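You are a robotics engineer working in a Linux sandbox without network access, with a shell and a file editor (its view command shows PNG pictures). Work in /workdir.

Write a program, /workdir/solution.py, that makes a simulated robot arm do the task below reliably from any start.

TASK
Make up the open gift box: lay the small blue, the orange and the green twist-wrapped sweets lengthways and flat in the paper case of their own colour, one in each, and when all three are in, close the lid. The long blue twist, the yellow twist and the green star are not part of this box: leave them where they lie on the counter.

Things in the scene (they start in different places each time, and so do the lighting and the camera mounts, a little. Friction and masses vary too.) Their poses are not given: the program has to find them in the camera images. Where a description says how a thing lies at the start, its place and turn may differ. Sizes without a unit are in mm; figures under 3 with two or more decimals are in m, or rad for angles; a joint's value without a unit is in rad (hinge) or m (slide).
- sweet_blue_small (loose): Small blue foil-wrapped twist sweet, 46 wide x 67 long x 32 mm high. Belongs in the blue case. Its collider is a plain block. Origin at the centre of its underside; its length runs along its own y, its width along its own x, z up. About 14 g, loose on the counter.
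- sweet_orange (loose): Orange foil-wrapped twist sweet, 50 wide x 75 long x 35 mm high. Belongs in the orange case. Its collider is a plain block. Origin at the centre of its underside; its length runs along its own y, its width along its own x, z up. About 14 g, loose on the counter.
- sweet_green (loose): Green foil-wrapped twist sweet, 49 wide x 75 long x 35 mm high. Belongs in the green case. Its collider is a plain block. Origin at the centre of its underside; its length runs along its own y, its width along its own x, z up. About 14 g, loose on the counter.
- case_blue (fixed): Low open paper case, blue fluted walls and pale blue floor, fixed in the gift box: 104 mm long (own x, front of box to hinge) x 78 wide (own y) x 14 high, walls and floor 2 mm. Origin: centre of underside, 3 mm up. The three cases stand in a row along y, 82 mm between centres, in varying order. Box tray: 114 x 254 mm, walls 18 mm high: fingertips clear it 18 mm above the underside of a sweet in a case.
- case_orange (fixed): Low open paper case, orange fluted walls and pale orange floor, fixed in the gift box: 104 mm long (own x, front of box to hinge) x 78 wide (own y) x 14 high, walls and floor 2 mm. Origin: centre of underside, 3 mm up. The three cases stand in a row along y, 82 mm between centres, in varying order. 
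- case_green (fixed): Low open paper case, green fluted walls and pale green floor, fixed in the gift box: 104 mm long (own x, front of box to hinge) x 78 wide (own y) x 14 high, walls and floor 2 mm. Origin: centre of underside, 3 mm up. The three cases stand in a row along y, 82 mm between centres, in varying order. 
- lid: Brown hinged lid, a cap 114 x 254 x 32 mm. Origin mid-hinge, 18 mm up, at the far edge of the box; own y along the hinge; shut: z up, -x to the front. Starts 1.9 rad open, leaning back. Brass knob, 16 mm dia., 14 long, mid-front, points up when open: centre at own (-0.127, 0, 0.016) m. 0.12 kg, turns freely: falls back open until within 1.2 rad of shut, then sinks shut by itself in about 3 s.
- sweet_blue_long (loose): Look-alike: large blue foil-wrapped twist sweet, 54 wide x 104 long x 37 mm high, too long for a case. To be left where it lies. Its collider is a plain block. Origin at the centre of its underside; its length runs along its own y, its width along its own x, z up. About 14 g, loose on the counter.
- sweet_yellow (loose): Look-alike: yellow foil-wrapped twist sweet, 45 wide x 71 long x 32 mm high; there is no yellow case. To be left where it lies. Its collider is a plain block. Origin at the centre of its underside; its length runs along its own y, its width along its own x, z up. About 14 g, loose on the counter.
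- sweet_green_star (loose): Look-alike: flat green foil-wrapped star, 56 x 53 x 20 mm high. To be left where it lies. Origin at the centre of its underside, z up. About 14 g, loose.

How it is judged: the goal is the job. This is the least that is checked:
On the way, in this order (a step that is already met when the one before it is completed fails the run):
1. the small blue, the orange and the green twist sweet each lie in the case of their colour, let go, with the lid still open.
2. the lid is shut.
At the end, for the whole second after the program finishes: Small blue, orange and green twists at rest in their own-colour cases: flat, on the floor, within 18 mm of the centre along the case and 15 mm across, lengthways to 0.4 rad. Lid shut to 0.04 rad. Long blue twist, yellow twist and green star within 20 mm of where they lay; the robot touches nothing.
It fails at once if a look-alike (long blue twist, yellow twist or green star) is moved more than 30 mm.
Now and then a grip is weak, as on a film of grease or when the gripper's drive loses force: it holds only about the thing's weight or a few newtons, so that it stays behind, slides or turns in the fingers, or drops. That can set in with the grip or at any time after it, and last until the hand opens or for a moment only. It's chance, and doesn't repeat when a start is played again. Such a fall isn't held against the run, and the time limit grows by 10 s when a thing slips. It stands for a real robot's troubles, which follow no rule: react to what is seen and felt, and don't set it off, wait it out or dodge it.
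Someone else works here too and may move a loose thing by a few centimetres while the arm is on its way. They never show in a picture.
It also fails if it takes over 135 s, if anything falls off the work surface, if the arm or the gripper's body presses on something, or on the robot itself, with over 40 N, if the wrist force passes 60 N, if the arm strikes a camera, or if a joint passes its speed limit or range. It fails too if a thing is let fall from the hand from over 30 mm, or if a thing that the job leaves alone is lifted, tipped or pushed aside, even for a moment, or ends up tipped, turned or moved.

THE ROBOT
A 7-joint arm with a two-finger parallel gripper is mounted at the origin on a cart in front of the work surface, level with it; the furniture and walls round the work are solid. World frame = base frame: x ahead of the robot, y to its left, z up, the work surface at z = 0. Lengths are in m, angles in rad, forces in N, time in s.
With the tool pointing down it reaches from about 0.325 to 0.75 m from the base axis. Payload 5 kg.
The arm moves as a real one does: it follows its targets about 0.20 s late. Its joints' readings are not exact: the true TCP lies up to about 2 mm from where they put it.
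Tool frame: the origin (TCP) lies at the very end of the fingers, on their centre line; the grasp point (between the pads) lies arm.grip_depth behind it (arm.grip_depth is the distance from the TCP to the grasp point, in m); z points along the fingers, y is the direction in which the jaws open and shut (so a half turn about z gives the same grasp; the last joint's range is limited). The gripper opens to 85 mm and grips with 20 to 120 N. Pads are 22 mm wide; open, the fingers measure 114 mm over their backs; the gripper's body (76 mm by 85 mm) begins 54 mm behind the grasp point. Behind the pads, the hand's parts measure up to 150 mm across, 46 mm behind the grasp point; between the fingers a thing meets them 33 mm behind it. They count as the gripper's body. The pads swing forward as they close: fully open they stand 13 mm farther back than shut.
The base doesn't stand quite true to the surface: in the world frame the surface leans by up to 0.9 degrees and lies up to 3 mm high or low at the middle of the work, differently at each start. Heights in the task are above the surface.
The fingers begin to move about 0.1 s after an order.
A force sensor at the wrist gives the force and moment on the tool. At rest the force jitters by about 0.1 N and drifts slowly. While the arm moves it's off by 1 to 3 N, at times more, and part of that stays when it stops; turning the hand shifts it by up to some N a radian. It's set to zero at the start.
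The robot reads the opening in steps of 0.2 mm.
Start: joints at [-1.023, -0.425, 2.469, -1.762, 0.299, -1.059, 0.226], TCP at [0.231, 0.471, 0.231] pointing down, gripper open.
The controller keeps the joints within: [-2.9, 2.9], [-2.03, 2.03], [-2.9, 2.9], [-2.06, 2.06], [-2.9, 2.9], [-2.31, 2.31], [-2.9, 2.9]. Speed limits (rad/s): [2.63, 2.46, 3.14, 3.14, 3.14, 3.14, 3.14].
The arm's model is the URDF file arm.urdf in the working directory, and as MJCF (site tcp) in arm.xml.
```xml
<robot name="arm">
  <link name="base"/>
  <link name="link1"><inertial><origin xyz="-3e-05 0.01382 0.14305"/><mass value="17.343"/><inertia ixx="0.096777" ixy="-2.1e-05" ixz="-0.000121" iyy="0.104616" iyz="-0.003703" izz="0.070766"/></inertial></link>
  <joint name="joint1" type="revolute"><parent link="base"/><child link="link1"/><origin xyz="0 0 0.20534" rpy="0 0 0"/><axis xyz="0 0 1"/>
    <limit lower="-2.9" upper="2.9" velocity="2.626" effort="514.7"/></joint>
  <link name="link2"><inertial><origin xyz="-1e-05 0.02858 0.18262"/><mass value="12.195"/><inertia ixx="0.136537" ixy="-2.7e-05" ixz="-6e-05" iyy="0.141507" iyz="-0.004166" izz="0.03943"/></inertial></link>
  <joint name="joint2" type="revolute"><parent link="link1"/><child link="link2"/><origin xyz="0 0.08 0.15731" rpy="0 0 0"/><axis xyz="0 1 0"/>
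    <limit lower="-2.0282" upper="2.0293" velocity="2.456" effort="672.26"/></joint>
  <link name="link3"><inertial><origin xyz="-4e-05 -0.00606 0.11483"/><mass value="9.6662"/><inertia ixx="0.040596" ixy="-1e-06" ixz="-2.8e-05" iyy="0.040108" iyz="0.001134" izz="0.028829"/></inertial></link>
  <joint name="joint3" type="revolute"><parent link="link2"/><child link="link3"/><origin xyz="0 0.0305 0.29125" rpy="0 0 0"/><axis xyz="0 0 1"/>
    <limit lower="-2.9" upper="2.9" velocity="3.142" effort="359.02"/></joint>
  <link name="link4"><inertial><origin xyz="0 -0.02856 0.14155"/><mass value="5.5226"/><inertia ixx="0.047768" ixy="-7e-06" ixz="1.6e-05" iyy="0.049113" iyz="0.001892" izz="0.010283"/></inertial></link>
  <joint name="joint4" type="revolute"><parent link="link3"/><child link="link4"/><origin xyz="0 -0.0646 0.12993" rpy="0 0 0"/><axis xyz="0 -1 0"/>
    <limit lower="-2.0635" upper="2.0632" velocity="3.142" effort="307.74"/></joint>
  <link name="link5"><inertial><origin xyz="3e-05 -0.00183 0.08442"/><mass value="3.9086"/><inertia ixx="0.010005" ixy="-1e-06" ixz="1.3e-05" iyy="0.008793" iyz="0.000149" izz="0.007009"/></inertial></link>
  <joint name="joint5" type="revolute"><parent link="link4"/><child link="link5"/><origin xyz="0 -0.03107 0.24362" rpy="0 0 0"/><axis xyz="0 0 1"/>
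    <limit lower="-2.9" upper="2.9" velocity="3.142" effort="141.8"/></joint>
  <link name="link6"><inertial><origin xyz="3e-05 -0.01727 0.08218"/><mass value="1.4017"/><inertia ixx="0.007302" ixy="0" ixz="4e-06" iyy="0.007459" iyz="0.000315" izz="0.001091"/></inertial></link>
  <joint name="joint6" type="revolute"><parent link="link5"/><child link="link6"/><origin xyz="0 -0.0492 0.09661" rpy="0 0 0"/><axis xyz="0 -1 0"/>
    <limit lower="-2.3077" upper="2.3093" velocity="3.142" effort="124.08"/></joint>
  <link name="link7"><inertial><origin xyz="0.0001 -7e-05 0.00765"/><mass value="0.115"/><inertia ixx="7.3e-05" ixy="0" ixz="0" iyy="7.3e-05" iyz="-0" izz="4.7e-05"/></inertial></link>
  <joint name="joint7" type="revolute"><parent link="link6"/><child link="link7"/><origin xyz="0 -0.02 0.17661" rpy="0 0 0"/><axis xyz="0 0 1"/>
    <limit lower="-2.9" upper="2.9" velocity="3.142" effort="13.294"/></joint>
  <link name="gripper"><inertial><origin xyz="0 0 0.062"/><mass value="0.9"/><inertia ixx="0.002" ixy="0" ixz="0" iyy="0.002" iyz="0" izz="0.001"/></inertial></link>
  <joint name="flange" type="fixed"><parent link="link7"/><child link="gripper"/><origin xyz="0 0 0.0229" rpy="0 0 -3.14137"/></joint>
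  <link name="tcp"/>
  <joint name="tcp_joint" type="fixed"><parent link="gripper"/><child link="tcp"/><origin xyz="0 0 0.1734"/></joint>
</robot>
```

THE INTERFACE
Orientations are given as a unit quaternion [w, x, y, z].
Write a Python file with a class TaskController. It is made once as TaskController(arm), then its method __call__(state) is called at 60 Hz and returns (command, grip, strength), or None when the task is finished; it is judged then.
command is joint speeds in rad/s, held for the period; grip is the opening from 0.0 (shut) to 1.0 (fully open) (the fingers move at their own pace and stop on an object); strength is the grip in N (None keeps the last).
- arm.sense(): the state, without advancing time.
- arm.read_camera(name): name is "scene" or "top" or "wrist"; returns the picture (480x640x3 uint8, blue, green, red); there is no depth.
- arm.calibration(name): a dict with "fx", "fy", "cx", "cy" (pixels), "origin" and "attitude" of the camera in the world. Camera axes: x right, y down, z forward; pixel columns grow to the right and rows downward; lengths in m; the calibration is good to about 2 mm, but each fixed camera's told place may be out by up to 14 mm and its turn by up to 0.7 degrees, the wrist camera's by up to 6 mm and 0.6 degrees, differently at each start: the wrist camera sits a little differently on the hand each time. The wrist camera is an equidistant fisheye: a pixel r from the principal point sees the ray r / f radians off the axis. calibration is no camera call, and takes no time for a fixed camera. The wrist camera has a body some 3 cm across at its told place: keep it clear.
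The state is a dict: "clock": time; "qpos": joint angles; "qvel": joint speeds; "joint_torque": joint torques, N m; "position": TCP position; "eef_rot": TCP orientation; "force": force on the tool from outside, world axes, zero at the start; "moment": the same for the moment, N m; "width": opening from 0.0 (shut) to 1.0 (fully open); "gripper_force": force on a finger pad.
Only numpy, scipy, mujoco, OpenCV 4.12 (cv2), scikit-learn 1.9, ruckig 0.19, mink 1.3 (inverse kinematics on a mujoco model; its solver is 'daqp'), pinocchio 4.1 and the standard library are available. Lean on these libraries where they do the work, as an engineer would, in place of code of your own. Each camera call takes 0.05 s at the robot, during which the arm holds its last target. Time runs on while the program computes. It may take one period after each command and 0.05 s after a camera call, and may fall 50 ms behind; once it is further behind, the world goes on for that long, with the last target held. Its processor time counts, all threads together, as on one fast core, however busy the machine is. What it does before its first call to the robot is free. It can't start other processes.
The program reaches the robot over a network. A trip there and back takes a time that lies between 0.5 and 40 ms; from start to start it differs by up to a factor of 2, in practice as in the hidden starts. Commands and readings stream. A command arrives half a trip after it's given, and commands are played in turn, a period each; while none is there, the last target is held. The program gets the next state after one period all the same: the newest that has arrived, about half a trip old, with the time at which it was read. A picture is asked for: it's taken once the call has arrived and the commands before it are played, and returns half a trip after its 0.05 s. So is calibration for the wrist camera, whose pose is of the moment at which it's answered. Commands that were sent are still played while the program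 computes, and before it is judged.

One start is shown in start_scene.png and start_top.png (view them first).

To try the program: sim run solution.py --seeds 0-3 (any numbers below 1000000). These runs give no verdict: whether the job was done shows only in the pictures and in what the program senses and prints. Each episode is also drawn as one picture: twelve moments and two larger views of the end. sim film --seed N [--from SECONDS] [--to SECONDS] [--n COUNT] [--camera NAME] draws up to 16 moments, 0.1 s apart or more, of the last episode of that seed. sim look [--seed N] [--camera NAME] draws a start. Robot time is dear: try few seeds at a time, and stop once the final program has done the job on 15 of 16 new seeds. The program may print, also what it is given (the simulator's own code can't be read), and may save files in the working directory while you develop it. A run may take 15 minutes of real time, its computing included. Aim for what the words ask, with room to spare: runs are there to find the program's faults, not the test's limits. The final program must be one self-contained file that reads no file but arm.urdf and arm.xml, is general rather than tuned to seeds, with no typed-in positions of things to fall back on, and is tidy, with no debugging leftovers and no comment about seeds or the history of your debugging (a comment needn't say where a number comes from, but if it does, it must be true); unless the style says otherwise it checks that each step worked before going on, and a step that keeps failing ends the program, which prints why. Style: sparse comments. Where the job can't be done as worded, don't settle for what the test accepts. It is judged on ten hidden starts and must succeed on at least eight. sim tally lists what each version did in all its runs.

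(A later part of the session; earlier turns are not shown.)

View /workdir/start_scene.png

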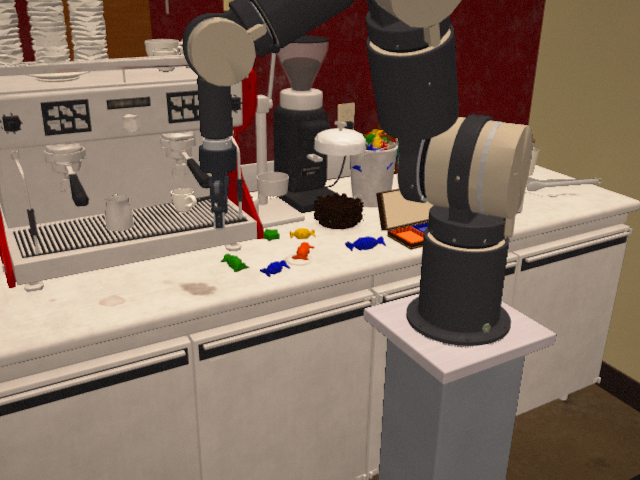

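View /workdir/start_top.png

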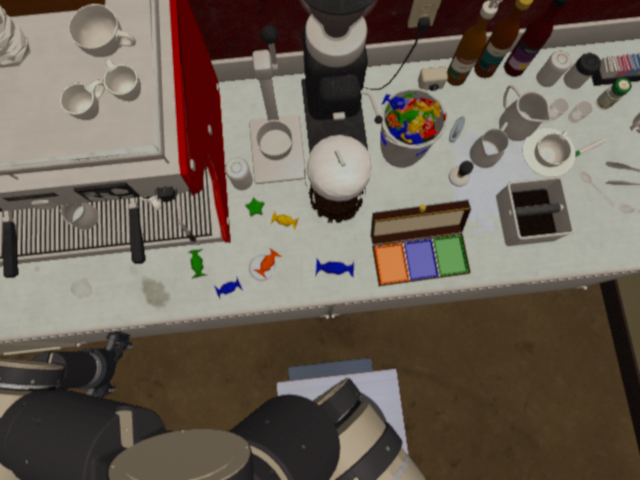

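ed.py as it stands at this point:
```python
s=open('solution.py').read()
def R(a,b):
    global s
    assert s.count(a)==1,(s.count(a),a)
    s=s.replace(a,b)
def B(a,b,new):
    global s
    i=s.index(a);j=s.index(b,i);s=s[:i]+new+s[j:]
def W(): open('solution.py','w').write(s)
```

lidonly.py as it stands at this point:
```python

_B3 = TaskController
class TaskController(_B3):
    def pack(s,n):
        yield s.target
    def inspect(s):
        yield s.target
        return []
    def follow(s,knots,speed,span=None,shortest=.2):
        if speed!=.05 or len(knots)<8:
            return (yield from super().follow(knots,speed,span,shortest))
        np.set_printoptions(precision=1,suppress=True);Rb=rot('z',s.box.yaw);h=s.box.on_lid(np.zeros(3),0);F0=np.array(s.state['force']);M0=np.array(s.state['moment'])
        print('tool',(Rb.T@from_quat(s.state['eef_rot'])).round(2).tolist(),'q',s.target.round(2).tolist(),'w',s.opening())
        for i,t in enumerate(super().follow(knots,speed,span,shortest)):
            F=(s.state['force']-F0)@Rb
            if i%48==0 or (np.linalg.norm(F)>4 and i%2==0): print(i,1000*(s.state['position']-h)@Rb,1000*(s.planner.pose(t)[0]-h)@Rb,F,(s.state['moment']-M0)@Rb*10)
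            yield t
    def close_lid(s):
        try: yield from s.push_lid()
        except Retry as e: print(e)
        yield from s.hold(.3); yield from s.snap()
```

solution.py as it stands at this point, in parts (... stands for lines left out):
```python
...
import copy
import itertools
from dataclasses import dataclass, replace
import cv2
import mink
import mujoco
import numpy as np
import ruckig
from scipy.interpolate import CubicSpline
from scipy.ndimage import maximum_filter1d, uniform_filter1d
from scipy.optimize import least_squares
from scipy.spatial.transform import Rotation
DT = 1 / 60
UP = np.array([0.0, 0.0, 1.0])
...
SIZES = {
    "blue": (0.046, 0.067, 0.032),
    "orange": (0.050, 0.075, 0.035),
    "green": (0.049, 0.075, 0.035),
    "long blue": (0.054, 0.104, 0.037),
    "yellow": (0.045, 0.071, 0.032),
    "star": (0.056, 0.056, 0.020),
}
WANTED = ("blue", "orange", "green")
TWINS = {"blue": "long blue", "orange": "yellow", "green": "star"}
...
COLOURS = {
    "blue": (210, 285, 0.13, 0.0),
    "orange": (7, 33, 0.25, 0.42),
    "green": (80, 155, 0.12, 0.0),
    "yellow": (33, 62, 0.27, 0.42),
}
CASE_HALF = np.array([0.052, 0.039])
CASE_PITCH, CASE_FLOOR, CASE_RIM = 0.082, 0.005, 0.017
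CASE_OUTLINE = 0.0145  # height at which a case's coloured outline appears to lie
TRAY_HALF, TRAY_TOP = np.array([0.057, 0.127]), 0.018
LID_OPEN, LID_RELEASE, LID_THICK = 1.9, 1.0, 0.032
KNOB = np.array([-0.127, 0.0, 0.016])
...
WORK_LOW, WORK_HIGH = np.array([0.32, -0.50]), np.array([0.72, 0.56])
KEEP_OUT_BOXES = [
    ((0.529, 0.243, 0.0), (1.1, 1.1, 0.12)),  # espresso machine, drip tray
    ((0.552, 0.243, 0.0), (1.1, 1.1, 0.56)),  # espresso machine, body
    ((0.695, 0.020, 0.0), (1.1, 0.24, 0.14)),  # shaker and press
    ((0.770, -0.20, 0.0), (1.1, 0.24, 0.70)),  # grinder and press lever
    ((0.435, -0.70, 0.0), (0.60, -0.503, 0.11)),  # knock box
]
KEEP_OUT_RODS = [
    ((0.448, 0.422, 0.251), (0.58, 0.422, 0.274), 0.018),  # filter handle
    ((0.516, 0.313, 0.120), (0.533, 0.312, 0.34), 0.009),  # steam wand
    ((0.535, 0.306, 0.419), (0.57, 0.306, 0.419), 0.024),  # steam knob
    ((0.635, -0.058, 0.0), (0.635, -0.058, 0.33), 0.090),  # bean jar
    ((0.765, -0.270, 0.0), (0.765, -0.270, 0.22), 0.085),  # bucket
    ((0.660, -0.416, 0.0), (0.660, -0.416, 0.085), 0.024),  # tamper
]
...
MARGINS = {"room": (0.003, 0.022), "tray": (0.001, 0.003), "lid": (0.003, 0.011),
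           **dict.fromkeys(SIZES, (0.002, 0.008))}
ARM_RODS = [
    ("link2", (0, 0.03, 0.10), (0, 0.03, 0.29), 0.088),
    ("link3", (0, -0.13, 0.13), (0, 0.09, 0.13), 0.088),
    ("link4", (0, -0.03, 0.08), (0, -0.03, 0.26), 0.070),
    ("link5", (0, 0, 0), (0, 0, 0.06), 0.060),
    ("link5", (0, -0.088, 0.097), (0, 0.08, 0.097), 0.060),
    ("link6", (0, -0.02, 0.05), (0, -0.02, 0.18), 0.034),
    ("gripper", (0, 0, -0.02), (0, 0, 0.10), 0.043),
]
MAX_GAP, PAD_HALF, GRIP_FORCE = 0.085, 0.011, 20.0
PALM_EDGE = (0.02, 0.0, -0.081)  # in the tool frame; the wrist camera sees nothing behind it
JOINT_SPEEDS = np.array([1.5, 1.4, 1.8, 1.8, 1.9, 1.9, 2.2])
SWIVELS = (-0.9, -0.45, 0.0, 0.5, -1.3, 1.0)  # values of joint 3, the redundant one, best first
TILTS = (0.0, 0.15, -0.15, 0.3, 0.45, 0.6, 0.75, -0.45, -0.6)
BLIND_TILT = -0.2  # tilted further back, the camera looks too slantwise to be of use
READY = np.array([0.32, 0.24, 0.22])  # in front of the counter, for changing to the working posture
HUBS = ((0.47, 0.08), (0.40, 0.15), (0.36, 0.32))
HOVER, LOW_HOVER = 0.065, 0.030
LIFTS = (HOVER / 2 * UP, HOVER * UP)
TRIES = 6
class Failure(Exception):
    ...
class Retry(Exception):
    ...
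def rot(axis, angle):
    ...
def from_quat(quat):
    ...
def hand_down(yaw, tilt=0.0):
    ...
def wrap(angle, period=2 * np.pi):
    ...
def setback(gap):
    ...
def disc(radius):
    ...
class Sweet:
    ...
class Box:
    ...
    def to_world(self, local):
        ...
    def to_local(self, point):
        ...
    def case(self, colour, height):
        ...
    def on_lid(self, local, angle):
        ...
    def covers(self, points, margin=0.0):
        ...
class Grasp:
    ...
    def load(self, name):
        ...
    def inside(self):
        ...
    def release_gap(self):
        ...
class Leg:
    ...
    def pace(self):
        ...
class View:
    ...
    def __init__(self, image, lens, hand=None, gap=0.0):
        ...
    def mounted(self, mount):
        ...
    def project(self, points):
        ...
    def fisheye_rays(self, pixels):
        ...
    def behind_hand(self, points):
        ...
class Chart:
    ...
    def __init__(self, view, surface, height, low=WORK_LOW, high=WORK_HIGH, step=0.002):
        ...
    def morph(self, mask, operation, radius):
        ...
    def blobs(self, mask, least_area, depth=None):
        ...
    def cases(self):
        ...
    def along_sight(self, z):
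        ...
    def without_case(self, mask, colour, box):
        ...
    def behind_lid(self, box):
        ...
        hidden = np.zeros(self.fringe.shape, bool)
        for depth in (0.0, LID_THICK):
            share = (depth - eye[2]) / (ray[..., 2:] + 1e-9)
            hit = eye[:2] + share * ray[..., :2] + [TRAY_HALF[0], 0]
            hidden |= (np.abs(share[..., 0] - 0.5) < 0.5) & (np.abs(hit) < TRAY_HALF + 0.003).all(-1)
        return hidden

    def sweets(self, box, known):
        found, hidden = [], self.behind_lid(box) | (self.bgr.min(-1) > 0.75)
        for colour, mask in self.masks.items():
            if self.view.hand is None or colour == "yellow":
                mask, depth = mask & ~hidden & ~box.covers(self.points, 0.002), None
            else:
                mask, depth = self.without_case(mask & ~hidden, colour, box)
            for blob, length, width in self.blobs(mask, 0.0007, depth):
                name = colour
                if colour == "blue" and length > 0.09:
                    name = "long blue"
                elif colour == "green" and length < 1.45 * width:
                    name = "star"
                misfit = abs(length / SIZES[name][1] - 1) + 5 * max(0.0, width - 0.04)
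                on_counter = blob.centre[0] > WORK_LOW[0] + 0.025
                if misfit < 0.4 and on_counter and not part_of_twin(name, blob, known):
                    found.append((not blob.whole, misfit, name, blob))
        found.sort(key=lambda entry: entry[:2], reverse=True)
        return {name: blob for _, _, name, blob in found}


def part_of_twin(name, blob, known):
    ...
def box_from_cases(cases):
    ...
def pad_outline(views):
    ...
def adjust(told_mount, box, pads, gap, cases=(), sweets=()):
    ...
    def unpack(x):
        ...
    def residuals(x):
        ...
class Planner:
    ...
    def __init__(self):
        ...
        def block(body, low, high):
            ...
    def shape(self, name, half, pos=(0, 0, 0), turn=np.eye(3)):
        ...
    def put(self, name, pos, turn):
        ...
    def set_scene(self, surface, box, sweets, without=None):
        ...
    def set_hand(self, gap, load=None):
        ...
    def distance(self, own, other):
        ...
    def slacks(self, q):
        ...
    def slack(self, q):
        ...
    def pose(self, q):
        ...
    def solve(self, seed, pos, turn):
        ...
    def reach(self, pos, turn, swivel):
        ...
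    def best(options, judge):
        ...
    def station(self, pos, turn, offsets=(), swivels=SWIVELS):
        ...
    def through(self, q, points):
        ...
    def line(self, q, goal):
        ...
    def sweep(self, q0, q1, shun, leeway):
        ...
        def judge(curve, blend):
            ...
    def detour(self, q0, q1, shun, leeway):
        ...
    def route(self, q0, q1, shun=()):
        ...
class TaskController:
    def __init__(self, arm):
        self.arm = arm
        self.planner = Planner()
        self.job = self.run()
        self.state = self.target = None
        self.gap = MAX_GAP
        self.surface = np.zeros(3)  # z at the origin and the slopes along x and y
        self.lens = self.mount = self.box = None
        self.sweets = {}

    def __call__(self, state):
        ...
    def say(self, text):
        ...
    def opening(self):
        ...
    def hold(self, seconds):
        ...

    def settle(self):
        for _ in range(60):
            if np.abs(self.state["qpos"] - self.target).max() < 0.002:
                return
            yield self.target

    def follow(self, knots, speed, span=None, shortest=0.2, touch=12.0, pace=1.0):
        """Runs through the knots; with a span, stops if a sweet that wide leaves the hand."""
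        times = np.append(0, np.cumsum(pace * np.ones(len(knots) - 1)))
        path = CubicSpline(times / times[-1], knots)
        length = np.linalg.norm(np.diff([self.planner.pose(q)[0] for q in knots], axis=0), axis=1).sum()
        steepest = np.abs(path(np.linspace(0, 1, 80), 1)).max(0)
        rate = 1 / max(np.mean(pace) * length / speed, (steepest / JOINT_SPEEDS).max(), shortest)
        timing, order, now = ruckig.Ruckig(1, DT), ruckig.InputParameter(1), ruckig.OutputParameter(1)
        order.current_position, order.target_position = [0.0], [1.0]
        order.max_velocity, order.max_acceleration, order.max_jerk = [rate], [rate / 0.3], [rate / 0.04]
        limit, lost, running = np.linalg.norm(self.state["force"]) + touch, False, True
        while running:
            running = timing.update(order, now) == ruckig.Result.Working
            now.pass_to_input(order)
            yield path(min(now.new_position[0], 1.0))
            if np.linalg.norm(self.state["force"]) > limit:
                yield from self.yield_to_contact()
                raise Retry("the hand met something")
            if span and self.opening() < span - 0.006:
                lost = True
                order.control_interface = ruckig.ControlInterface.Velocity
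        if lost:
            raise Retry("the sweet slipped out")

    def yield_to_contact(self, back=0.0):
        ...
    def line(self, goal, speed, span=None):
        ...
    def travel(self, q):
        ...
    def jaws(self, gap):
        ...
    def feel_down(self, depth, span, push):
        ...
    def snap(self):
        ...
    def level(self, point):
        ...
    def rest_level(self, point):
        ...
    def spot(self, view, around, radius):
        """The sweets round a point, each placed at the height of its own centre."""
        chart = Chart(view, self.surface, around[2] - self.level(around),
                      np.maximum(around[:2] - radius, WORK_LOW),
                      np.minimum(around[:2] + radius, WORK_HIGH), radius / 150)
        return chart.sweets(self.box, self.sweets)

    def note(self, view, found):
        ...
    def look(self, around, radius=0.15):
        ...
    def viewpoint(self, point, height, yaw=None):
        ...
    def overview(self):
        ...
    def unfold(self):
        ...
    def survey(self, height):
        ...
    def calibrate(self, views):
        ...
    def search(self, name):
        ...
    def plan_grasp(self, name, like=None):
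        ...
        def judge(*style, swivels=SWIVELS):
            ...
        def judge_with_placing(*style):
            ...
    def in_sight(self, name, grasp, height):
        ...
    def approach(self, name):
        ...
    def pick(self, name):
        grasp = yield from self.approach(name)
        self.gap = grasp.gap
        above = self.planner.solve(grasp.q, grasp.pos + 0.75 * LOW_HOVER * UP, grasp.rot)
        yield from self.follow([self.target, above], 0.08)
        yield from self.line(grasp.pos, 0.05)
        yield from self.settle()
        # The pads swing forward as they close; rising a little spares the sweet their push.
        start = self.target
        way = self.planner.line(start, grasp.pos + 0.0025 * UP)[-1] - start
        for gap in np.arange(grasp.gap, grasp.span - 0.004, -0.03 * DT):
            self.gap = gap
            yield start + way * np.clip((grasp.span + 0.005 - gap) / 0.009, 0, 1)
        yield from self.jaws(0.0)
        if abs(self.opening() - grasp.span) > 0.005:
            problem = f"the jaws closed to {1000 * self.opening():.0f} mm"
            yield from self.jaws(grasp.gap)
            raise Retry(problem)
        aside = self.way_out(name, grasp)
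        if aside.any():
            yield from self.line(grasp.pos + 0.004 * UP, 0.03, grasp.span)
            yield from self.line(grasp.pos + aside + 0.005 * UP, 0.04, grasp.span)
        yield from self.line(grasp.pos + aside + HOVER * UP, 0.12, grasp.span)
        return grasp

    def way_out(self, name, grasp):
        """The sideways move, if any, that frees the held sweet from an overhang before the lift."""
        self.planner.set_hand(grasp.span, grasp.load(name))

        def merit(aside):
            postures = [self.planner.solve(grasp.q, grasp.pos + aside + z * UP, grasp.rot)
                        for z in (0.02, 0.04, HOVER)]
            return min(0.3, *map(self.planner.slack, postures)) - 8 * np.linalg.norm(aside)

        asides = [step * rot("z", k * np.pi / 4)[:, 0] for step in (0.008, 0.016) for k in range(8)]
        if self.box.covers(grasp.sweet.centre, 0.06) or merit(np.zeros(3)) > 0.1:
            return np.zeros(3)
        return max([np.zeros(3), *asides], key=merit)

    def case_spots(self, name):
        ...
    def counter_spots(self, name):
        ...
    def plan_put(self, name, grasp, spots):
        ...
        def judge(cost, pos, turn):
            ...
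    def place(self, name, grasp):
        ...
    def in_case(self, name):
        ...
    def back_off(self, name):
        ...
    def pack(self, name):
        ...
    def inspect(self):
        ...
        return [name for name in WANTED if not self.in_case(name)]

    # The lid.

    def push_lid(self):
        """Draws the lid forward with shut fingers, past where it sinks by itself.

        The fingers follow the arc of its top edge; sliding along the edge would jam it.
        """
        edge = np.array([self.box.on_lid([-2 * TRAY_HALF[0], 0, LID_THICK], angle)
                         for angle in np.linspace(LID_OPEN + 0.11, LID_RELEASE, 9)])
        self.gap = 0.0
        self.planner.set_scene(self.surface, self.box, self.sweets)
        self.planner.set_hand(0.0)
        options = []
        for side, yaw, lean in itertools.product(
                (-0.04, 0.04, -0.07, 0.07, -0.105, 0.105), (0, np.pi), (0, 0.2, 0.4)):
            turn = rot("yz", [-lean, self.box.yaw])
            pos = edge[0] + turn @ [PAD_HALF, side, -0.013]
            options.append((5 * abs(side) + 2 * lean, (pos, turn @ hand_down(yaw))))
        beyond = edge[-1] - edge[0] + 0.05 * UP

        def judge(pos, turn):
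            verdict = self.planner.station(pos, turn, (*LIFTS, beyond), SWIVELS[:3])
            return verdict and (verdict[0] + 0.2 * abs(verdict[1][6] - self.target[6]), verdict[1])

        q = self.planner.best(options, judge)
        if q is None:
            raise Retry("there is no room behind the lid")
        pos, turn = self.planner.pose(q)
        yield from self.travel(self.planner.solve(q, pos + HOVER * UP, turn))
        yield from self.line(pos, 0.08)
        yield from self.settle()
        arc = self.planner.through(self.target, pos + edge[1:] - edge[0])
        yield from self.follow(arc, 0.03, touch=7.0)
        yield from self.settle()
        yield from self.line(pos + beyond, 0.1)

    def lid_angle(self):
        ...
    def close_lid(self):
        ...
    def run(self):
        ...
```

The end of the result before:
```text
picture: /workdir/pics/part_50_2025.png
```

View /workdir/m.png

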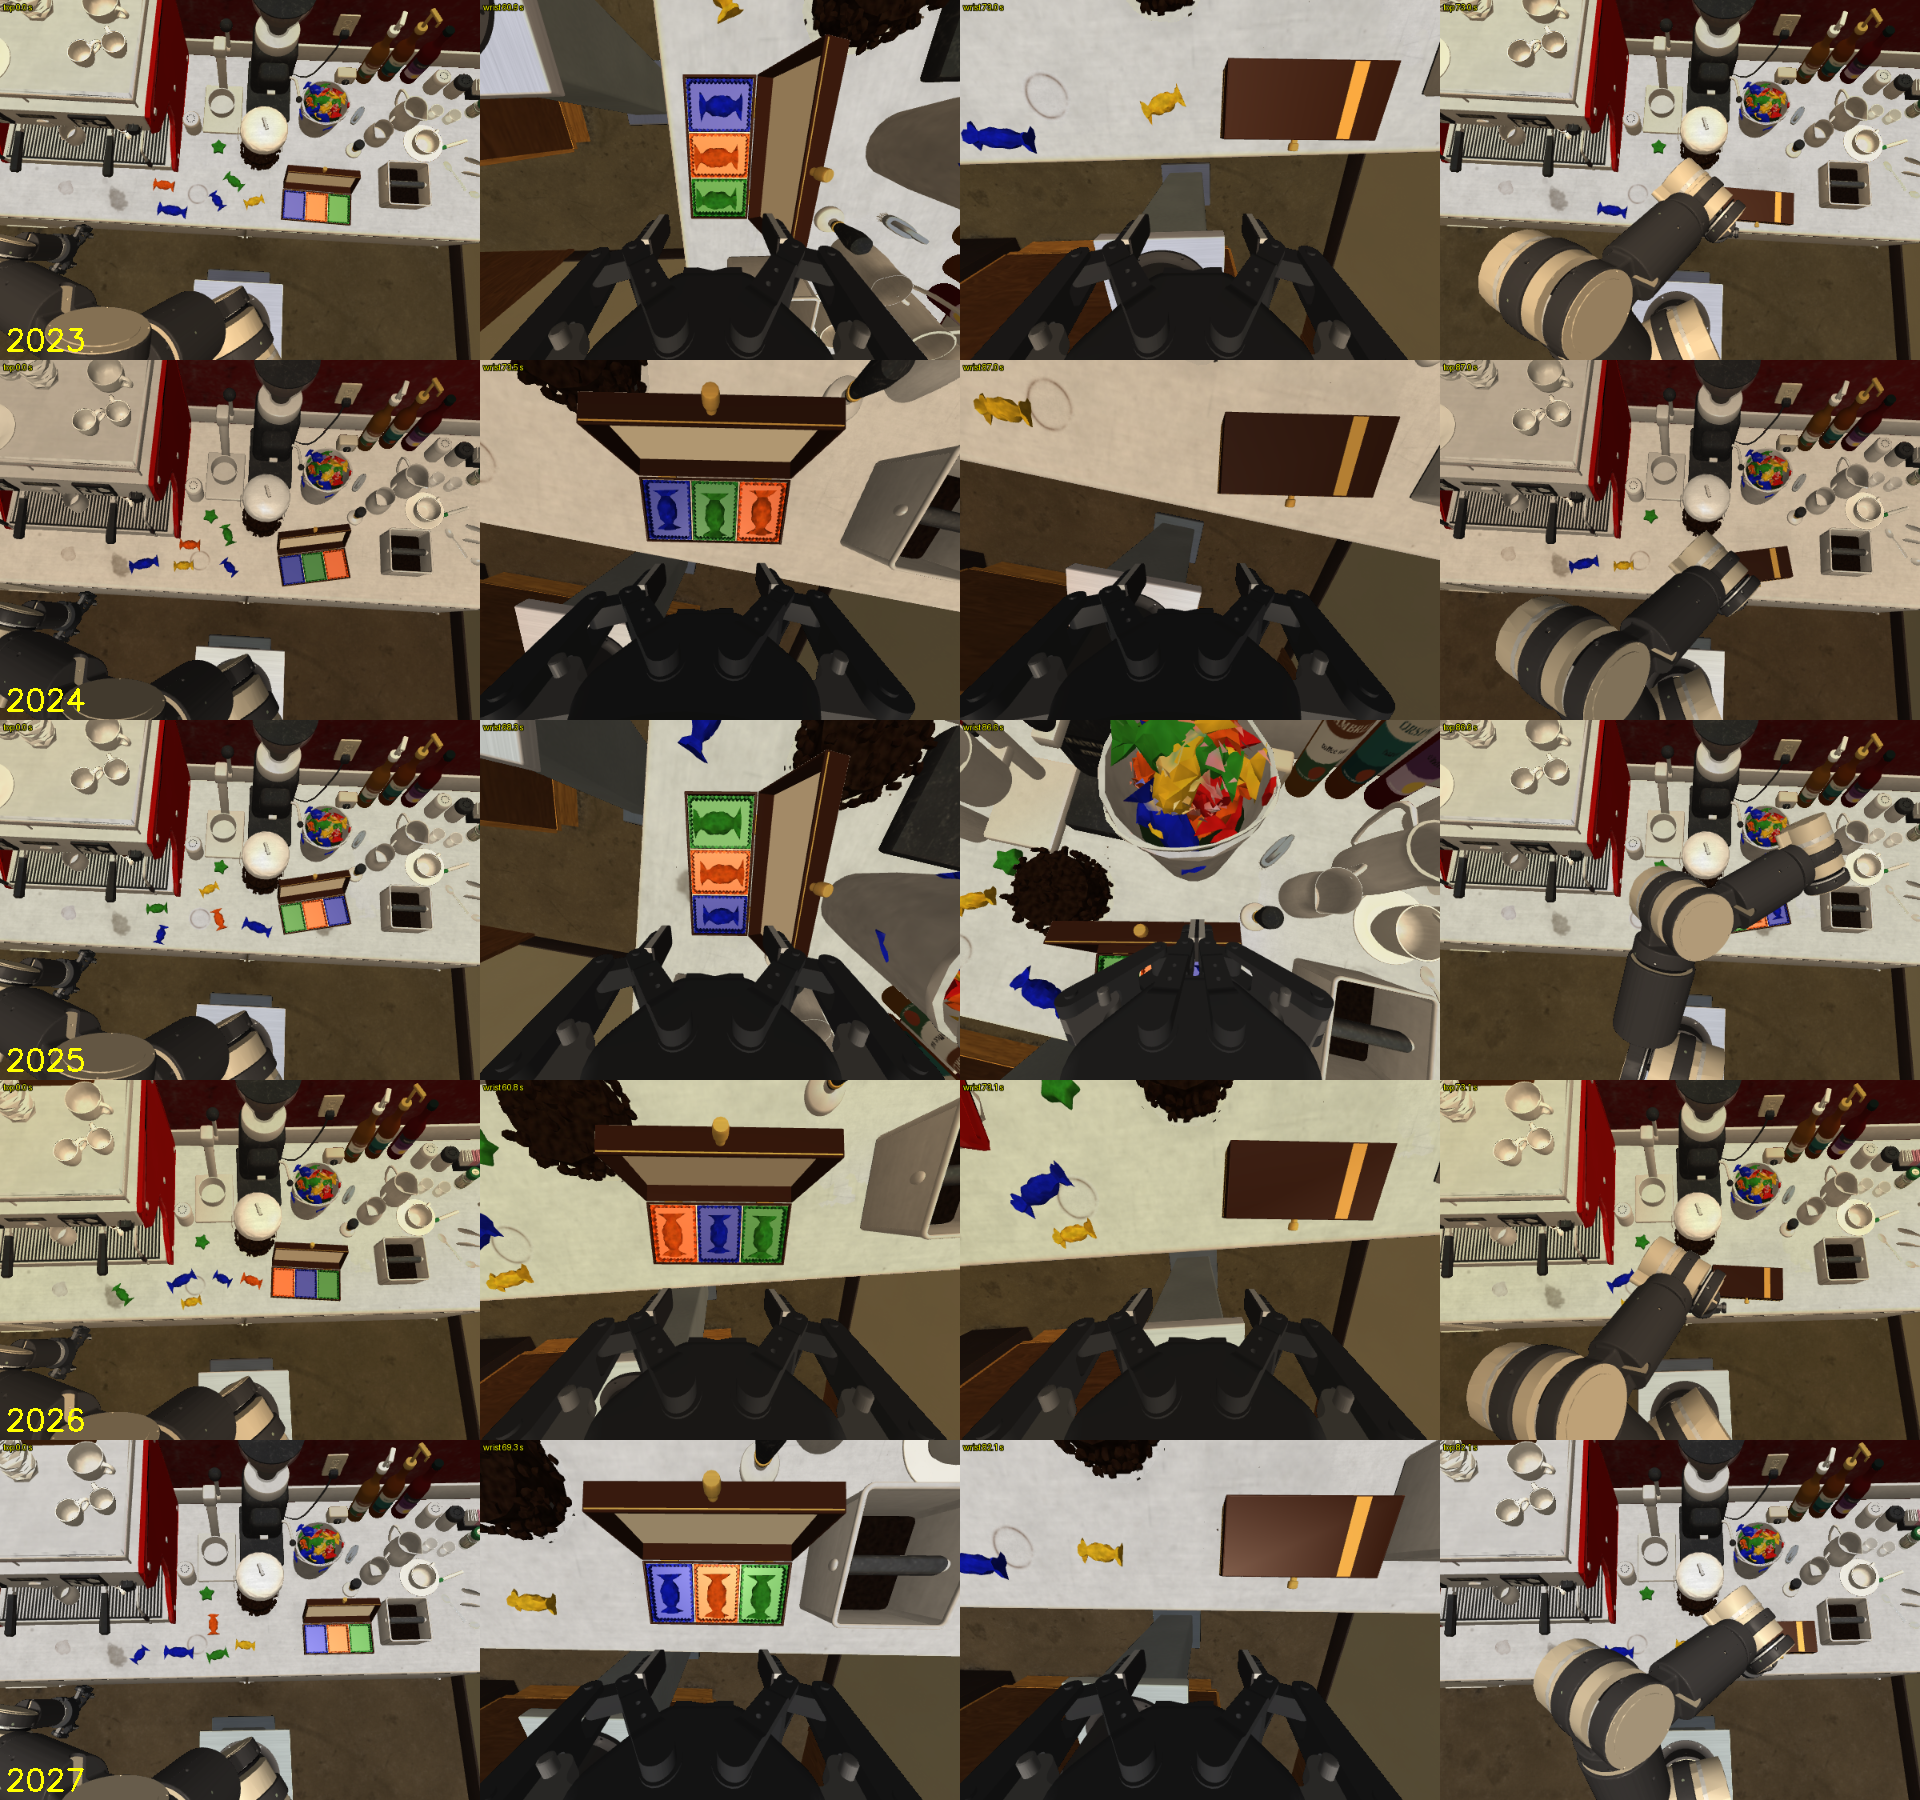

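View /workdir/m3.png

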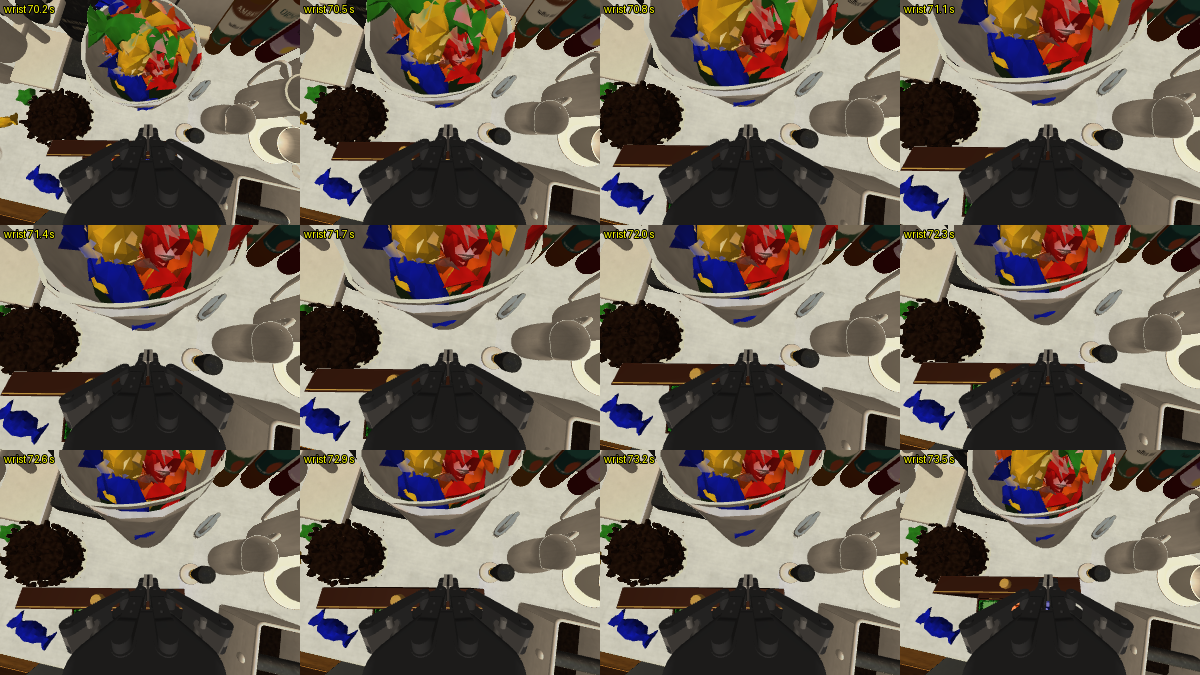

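```bash
cd /workdir && python - <<'E'
s=open('lidonly.py').read()
s=s.replace("span=None,shortest=.2):","span=None,**k):").replace("if speed!=.05 or len(knots)<8:","if 'touch' not in k:").replace("span,shortest))","span,**k))").replace("i%48==0 or (np.linalg.norm(F)>4 and i%2==0)","i%10==0 or (np.linalg.norm(F)>2.5 and i%2==0)")
open('lidonly.py','w').write(s)
E
cat solution.py dev.py lidonly.py > run_lid.py; sim run run_lid.py --seeds 2025
```

```text
seed 2025: ran (17.34 s, 0.77 s of it while the program computed)
  peaks (forces smoothed over 0.04 s; joint_speed as a share of its limit): {'wrist_N': 16.43, 'joint_speed': 0.67}; upsets: ['sweet_blue_small was moved 17 mm at 3.5 s']
  printed:
      10.3 s  surface [0.0013 0.0048 0.0009] mount [ 0.0732  0.002  -0.1414] box [ 0.495  -0.2596  0.0034] 0.198 ['star', 'orange', 'yellow', 'long blue', 'blue', 'green']
    LOG d/r_0.2310_-0.0044.pkl
    tool [[-0.92, -0.0, 0.39], [-0.0, 1.0, 0.0], [-0.39, 0.0, -0.92]] q [-0.22, 1.24, -0.9, -0.94, 1.28, -1.14, 1.86] w 0.0
    0 [ 92.3 -69.9  82. ] [ 92.6 -70.   81.9] [0. 0. 0.] [0. 0. 0.]
    10 [ 92.7 -70.1  82.1] [ 92.  -70.   82.4] [ 0.  -0.3  0.2] [-0.1  0.  -0.1]
    20 [ 92.3 -70.   82.2] [ 89.5 -70.   84.5] [-0.2 -0.3  0.3] [0.  0.  0.1]
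    30 [ 90.7 -70.1  83.5] [ 85.6 -70.   87.5] [ 0.2 -0.4 -0. ] [-0.1 -0.1 -0. ]
    40 [ 87.4 -69.6  86.7] [ 81.5 -70.   90.4] [ 0.2 -0.2  0.2] [-0.2 -0.1  0. ]
    50 [ 83.5 -69.5  90. ] [ 77.3 -70.   93.1] [0.2 0.1 0.4] [-0.1  0.   0. ]
    60 [ 79.  -69.9  92.3] [ 73.  -70.   95.6] [1.3 0.7 1.9] [ 1.4 -4.3  0.4]
    62 [ 78.2 -69.9  92.8] [ 72.1 -70.   96.1] [2.1 1.  2.4] [ 1.7 -5.1  0.6]
    64 [ 77.3 -69.9  93.3] [ 71.2 -70.   96.6] [2.7 1.  3. ] [ 2.  -6.   0.6]
    66 [ 76.5 -69.9  93.8] [ 70.3 -70.   97.1] [2.6 1.1 3.6] [ 2.2 -6.4  0.8]
    68 [ 75.6 -69.9  94.4] [ 69.5 -70.   97.5] [2.8 1.6 3.7] [ 2.1 -6.9  0.7]
    70 [ 74.7 -69.9  94.9] [ 68.6 -70.   98. ] [2.6 1.5 3.7] [ 2.1 -7.1  0.8]
    72 [ 73.9 -69.9  95.4] [ 67.7 -70.   98.4] [2.9 1.1 3.8] [ 2.  -7.4  0.8]
    74 [ 73.  -69.9  95.9] [ 66.8 -70.   98.9] [3.  0.9 4.2] [ 2.1 -7.6  0.6]
    76 [ 72.1 -70.   96.4] [ 65.9 -70.   99.3] [3.2 1.1 4.3] [ 2.1 -7.9  0.7]
    78 [ 71.2 -70.   96.9] [ 65.  -70.   99.7] [2.8 1.1 4.3] [ 2.2 -8.2  0.8]
    80 [ 70.3 -70.   97.4] [ 64.1 -70.  100.2] [3.  1.7 4.6] [ 2.3 -8.7  0.8]
    82 [ 69.4 -70.   97.8] [ 63.1 -70.  100.6] [3.1 1.8 5. ] [ 2.4 -9.2  0.8]
    84 [ 68.5 -70.   98.3] [ 62.2 -70.  101. ] [3.4 1.6 5.6] [ 2.5 -9.7  0.8]
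    86 [ 67.6 -70.   98.7] [ 61.3 -70.  101.4] [3.3 1.8 6.1] [  2.5 -10.1   0.9]
    88 [ 66.7 -70.   99.2] [ 60.4 -70.  101.7] [3.4 1.2 6.2] [  2.5 -10.3   0.8]
    90 [ 65.8 -70.   99.6] [ 59.5 -70.  102.1] [3.1 1.5 6.5] [  2.4 -10.3   0.8]
    92 [ 64.9 -70.  100. ] [ 58.5 -70.  102.5] [3.1 1.5 6.8] [  2.3 -10.5   0.8]
    94 [ 64.  -70.  100.5] [ 57.6 -70.  102.9] [3.1 1.3 6.9] [  2.2 -10.7   0.8]
    96 [ 63.1 -70.  100.9] [ 56.7 -70.  103.2] [3.4 1.2 6.7] [  2.2 -10.7   0.8]
    98 [ 62.2 -70.  101.3] [ 55.7 -70.  103.6] [3.4 1.4 7. ] [  2.1 -10.8   0.7]
    100 [ 61.3 -70.1 101.7] [ 54.8 -70.  103.9] [3.1 1.3 7. ] [  2.  -10.8   0.7]
    102 [ 60.4 -70.1 102.1] [ 53.8 -70.  104.2] [2.9 1.2 7.3] [  2.  -11.    0.7]
    104 [ 59.5 -70.1 102.5] [ 59.9 -70.1 102.3] [3.3 1.4 7.5] [  1.9 -11.    0.6]
    106 [ 58.5 -70.1 102.9] [ 59.9 -70.1 102.3] [3.5 1.  7.8] [  1.8 -11.    0.7]
    108 [ 57.8 -70.1 103.3] [ 59.9 -70.1 102.3] [2.1 1.3 6. ] [ 2.6 -7.7  1. ]
    the hand met something
      15.7 s  done: three sweets packed and the lid shut
seed 2025 drawn, picture: /workdir/pics/film_71_2025.png
1 run
```

```bash
cd /workdir && cat > t18.py <<'E'
import solution as S,t2,numpy as np,collections
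from multiprocessing import Pool
REC=[]
old=S.TaskController.follow
def follow(c,knots,speed,span=None,**k):
    if 'touch' in k or speed==.03:
        R=S.rot('z',c.box.yaw).T@c.planner.pose(knots[0])[1];REC.append((round(float(np.arcsin(R[0,2])),1)+0,round(float(R[0,0]))))
    return old(c,knots,speed,span,**k)
S.TaskController.follow=follow
def one(k):
    REC.clear();o=t2.one(k)[1];return k,(REC[0] if REC else o)
if __name__=='__main__':
    R=Pool(4).map(one,list(t2.O));print(collections.Counter(str(r) for k,r in R));print([(k,r) for k,r in R if r[0]])
E
OMP_NUM_THREADS=1 OPENBLAS_NUM_THREADS=1 python t18.py
```

```text
Counter({'(0.0, -1)': 46, '(0.0, 1)': 36, '(0.2, -1)': 9, '(0.2, 1)': 6, '(0.4, -1)': 2, '(0.4, 1)': 1})
[('100', (0.2, -1)), ('106', (0.2, 1)), ('115', (0.2, -1)), ('124', (0.2, -1)), ('125', (0.2, 1)), ('130', (0.2, 1)), ('133', (0.2, 1)), ('134', (0.2, -1)), ('138', (0.2, -1)), ('145', (0.2, 1)), ('147', (0.2, -1)), ('153', (0.4, -1)), ('158', (0.2, -1)), ('170', (0.4, 1)), ('194', (0.2, 1)), ('196', (0.4, -1)), ('197', (0.2, -1)), ('198', (0.2, -1))]
```

```bash
cd /workdir && sim film --seed 2027 --from 12.6 --to 16 --n 4 --camera wrist; sim film --seed 2024 --from 44 --to 60 --n 12 --camera wrist; python - <<'E'
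import cv2,glob,os,numpy as np
f=[sorted(glob.glob(f'pics/part_*_{k}.png'),key=os.path.getmtime)[-1] for k in (2027,2024)]
cv2.imwrite('m.png',np.vstack([cv2.imread(x) for x in f]))
E
```

View /workdir/m.png

```text
picture: /workdir/pics/part_51_2027.png
picture: /workdir/pics/part_52_2024.png
```

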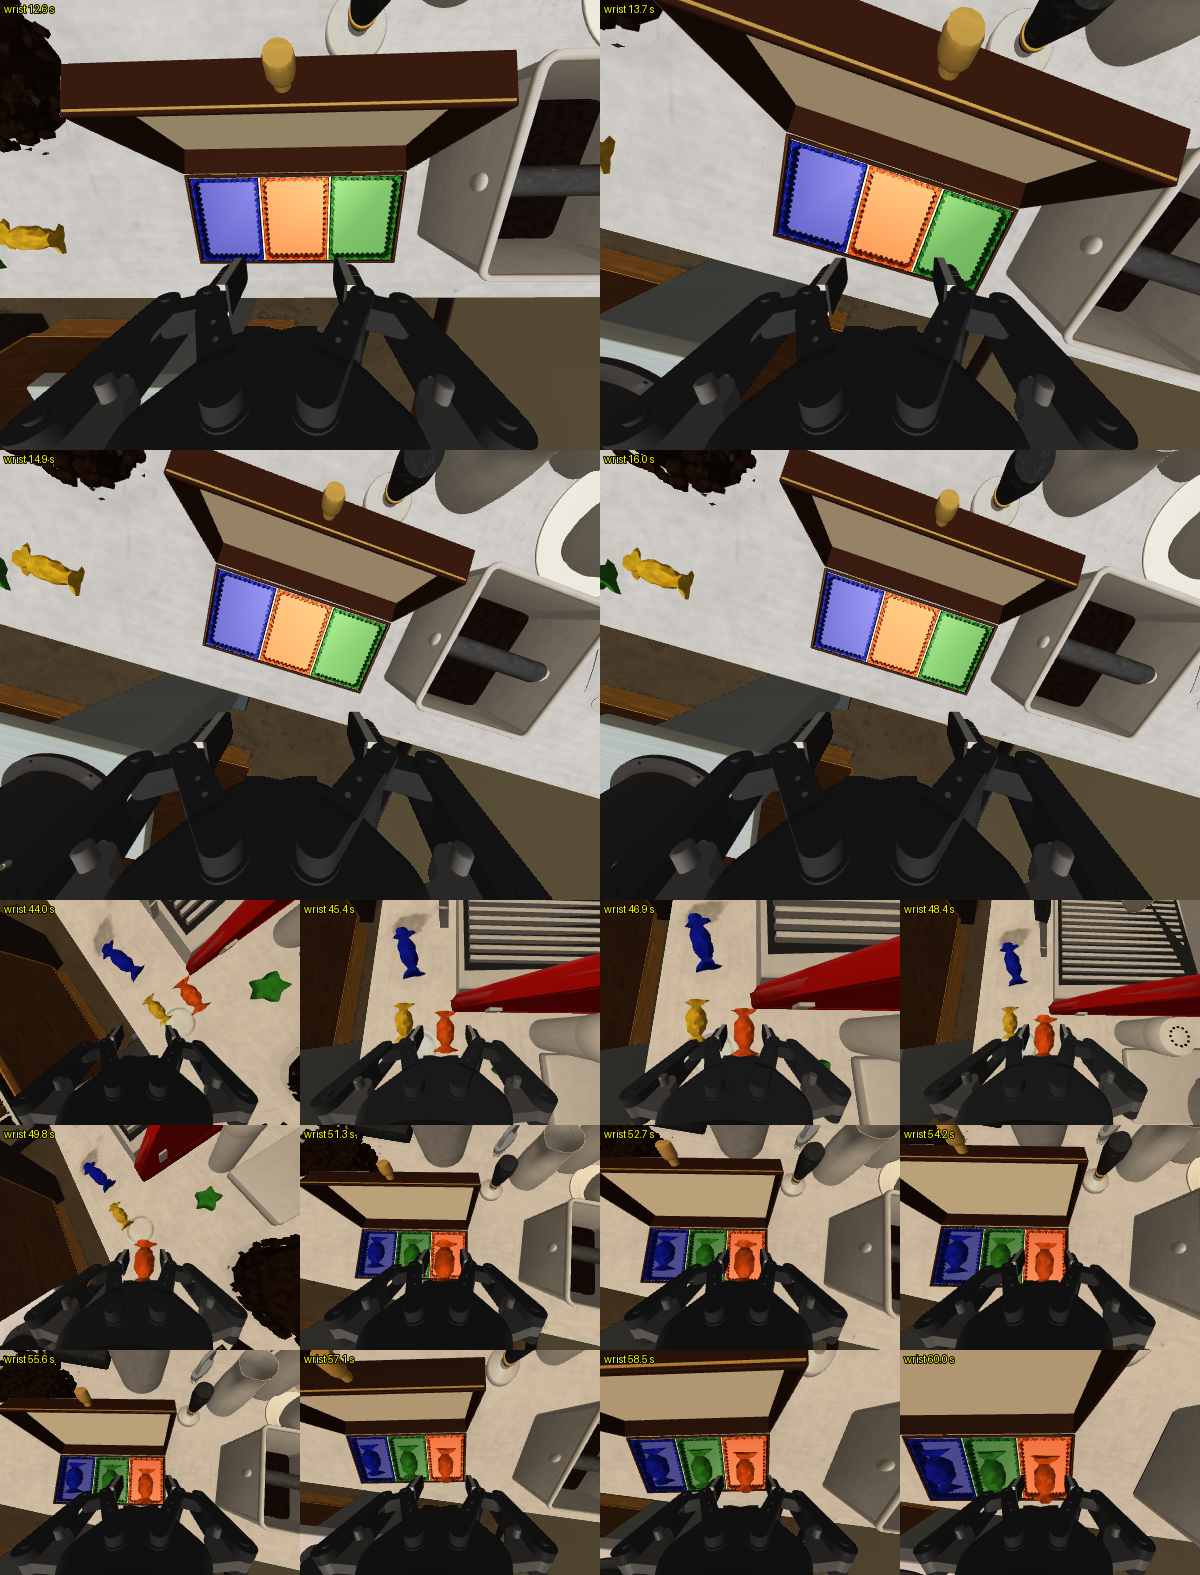

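```bash
cd /workdir && cp solution.py v_ede.py && python - <<'E'
from ed import *
R('''    def sweets(self, box, known):
''','''    def sweets(self, box, known, handled=()):
        """The best candidate for each sweet; only those that were handled can be over the box."""
''')
R('''            if self.view.hand is None or colour == "yellow":
                mask, depth = mask & ~hidden & ~box.covers(self.points, 0.002), None
            else:
                mask, depth = self.without_case(mask & ~hidden, colour, box)
''','''            if colour in handled:
                mask, depth = self.without_case(mask & ~hidden, colour, box)
            else:
                mask, depth = mask & ~hidden & ~box.covers(self.points, 0.002), None
''')
R("return chart.sweets(self.box, self.sweets)","return chart.sweets(self.box, self.sweets, self.handled)")
R("        self.sweets = {}\n","        self.sweets, self.handled = {}, set()\n")
R('''        grasp = yield from self.approach(name)
''','''        grasp = yield from self.approach(name)
        self.handled.add(name)
''')
R("return min(0.3, *map","return min(0.5, *map")
R("merit(np.zeros(3)) > 0.1:","merit(np.zeros(3)) > 0.4:")
R('''        The fingers follow the arc of its top edge; sliding along the edge would jam it.
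        """
        edge = np.array([self.box.on_lid([-2 * TRAY_HALF[0], 0, LID_THICK], angle)
                         for angle in np.linspace(LID_OPEN + 0.11, LID_RELEASE, 9)])
''','''        The fingers follow its top edge on a widening arc; any drift towards the hinge would jam it.
        """
        arc = zip(np.linspace(1, 1.055, 9), np.linspace(LID_OPEN + 0.11, LID_RELEASE, 9))
        corner = np.array([-2 * TRAY_HALF[0], 0, LID_THICK])
        edge = np.array([self.box.on_lid(scale * corner, angle) for scale, angle in arc])
''')
R("[PAD_HALF, side, -0.013]","[PAD_HALF, side, -0.015]")
R('''        arc = self.planner.through(self.target, pos + edge[1:] - edge[0])
        yield from self.follow(arc, 0.03, touch=7.0)
''','''        yield from self.follow(self.planner.through(self.target, pos + edge[1:] - edge[0]), 0.03)
''')
R("shortest=0.2, touch=12.0, pace=1.0","shortest=0.2, pace=1.0")
R("+ touch, False","+ 12, False")
W()
s=open('lidonly.py').read().replace("if 'touch' not in k:","if speed!=.03 or len(knots)<9:").replace("i%10==0 or (np.linalg.norm(F)>2.5 and i%2==0)","i%20==0 or (np.linalg.norm(F)>4 and i%4==0)").replace("yield from s.hold(.3); yield from s.snap()","s.gap=MAX_GAP; yield from s.travel(s.viewpoint(s.box.to_world([-0.09, 0.17, 0]), 0.18, s.box.yaw)); yield from s.hold(.8); yield from s.lid_angle()")
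open('lidonly.py','w').write(s)
E
cat > t19.py <<'E'
# same survey and hover pictures through the old and the new detector
import pickle,glob,numpy as np,solution as N,v_ede as O
worst=0
for f in glob.glob('d/r_*')+glob.glob('old/r_*'):
    D=pickle.load(open(f,'rb'))
    for i,(t,im,hand,gap) in enumerate(D['views'][:7]):
        r=[]
        for S in (O,N):
            v=S.View(im,D['lens'],hand,gap).mounted(D['mount']);r.append({k:s for k,s in S.Chart(v,D['surface'],.017).sweets(S.Box(**D['box']),{}).items() if s.whole})
        if set(r[0])!=set(r[1]): print(f,i,{k:(r[0].get(k) or r[1][k]).centre.round(3).tolist() for k in set(r[0])^set(r[1])},set(r[1])-set(r[0]))
        for k in set(r[0])&set(r[1]):
            e=np.linalg.norm(r[0][k].centre-r[1][k].centre)
            if e>.001: print(f,i,k,e,r[0][k].centre,r[1][k].centre)
E
python t19.py; OMP_NUM_THREADS=1 OPENBLAS_NUM_THREADS=1 python t18.py | head -1;  cat solution.py dev.py lidonly.py > run_lid.py; sim run run_lid.py --seeds 2025,153
```

```text
Counter({'(0.0, -1)': 48, '(0.0, 1)': 36, '(0.2, -1)': 9, '(0.2, 1)': 4, '(0.4, -1)': 2, '(0.4, 1)': 1})
seed 2025: ran (23.11 s, 0.53 s of it while the program computed)
  peaks (forces smoothed over 0.04 s; joint_speed as a share of its limit): {'wrist_N': 1.85, 'joint_speed': 0.67}; upsets: ['sweet_blue_small was moved 17 mm at 3.5 s']
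  printed:
      10.3 s  surface [0.001  0.0056 0.0011] mount [ 0.0731  0.002  -0.1416] box [ 0.4949 -0.2595  0.0035] 0.196 ['star', 'orange', 'yellow', 'long blue', 'blue', 'green']
    LOG d/r_0.2310_-0.0044.pkl
    tool [[-0.92, -0.0, 0.39], [-0.0, 1.0, 0.0], [-0.39, 0.0, -0.92]] q [-0.22, 1.25, -0.9, -0.94, 1.29, -1.14, 1.86] w 0.0
    0 [ 93.1 -69.9  80.1] [ 93.4 -70.   80. ] [0. 0. 0.] [0. 0. 0.]
    20 [ 93.1 -70.   80.4] [ 90.5 -70.   82.7] [ 0.1 -0.1  0.2] [-0.   0.1 -0.2]
    40 [ 88.5 -69.7  85.1] [ 83.  -70.   88.9] [ 0.1 -0.1  0.1] [ 0.  -0.1 -0.1]
    60 [ 80.6 -69.8  91. ] [ 75.  -70.   94.6] [ 0.5 -0.   0.6] [ 0.6 -1.7  0.1]
    80 [ 72.1 -70.   96.2] [ 66.5 -70.   99.5] [0.7 0.6 0.8] [ 1.3 -1.1  0.2]
    100 [ 63.4 -70.1 100.9] [ 57.5 -70.  103.8] [0.2 0.4 0.1] [ 0.  -0.7 -0.3]
    120 [ 54.4 -70.1 104.9] [ 48.2 -70.  107.4] [ 0.4 -0.1  0.2] [-0.2 -0.6 -0. ]
    140 [ 44.9 -70.1 108.2] [ 38.6 -70.  110.1] [ 0.2 -0.1  0.5] [ 0.1 -0.6 -0.2]
    160 [ 35.3 -70.1 110.7] [ 28.8 -70.  112.1] [0.6 0.4 0.6] [-0.1 -0.5 -0.2]
    180 [ 25.4 -70.1 112.4] [ 18.8 -70.  113.3] [ 0.7 -0.3 -0.1] [-0.1 -0.3 -0.1]
    200 [ 15.2 -70.1 113.3] [  8.7 -70.  113.6] [ 0.6 -0.1  0.5] [-0.  -0.5 -0.2]
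    220 [  4.9 -70.  113.3] [ -1.5 -70.  113.1] [ 0.3 -0.7  0.2] [-0.  -0.2 -0.1]
    240 [ -5.1 -69.9 112.6] [-11.6 -70.  111.8] [ 0.4 -0.4  0.5] [ 0.1 -0.2 -0. ]
    260 [-15.1 -70.1 111. ] [-19.9 -70.  110.1] [-0.2  0.3  0.3] [ 0.  -0.  -0.2]
       lid 0.000
      21.4 s  done: three sweets packed and the lid shut
seed 153: ran (23.16 s, 0.56 s of it while the program computed)
  peaks (forces smoothed over 0.04 s; joint_speed as a share of its limit): {'wrist_N': 2.02, 'joint_speed': 0.67}; upsets: ['sweet_blue_small was moved 26 mm at 2.1 s']
  printed:
      10.3 s  surface [ 0.0037 -0.0059  0.0045] mount [ 0.0733  0.0028 -0.1402] box [ 0.4922 -0.247  -0.0003] 0.209 ['star', 'orange', 'green', 'long blue', 'yellow', 'blue']
    LOG d/r_0.2264_0.0178.pkl
    tool [[-0.92, -0.0, 0.39], [0.0, 1.0, 0.0], [-0.39, 0.0, -0.92]] q [-0.19, 1.24, -0.9, -0.97, 1.3, -1.13, 1.84] w 0.0
    0 [ 92.9 -69.9  80.1] [ 93.4 -70.   80. ] [0. 0. 0.] [0. 0. 0.]
    20 [ 93.  -70.1  80.3] [ 90.5 -70.   82.7] [-0.2  0.   0.3] [ 0.  -0.1  0.1]
    40 [ 88.5 -69.7  84.8] [ 83.  -70.   88.9] [-0.4 -0.1  0.4] [ 0.  -0.1 -0.1]
    60 [ 80.6 -69.8  90.8] [ 75.  -70.   94.6] [0.6 0.5 0.8] [ 0.7 -1.8  0.2]
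    80 [ 72.2 -70.   96. ] [ 66.5 -70.   99.6] [0.4 0.8 0.6] [ 1.4 -1.5  0.5]
    100 [ 63.4 -70.1 100.7] [ 57.5 -70.  103.8] [ 0.8 -0.1 -0.3] [-0.  -0.7  0.1]
    120 [ 54.4 -70.  104.8] [ 48.2 -70.  107.4] [ 0.1 -0.  -0.1] [-0.2 -0.6 -0. ]
    140 [ 45.  -70.  108.1] [ 38.6 -70.  110.1] [ 0.3 -0.2  0.3] [-0.1 -0.5 -0. ]
    160 [ 35.3 -70.  110.6] [ 28.8 -70.  112.1] [ 0.  -0.4 -0. ] [-0.1 -0.3 -0.1]
    180 [ 25.4 -70.  112.3] [ 18.8 -70.  113.3] [ 0.5 -0.1  0.1] [-0.2 -0.4 -0.1]
    200 [ 15.3 -70.  113.2] [  8.7 -70.  113.6] [ 0.  -0.2  0.2] [-0.1 -0.4 -0. ]
    220 [  5.  -70.  113.2] [ -1.5 -70.  113.1] [ 0.2 -0.2  0.3] [-0.1 -0.3  0. ]
    240 [ -5.  -69.7 112.5] [-11.6 -70.  111.8] [ 0.3 -0.4  0.1] [-0.  -0.2 -0. ]
    260 [-14.9 -70.  111. ] [-19.9 -70.  110.1] [-0.3  0.3  0.7] [-0. -0.  0.]
       lid -0.005
      21.5 s  done: three sweets packed and the lid shut
seed 153 drawn, picture: /workdir/pics/film_73_153.png
seed 2025 drawn, picture: /workdir/pics/film_73_2025.png
2 run
```

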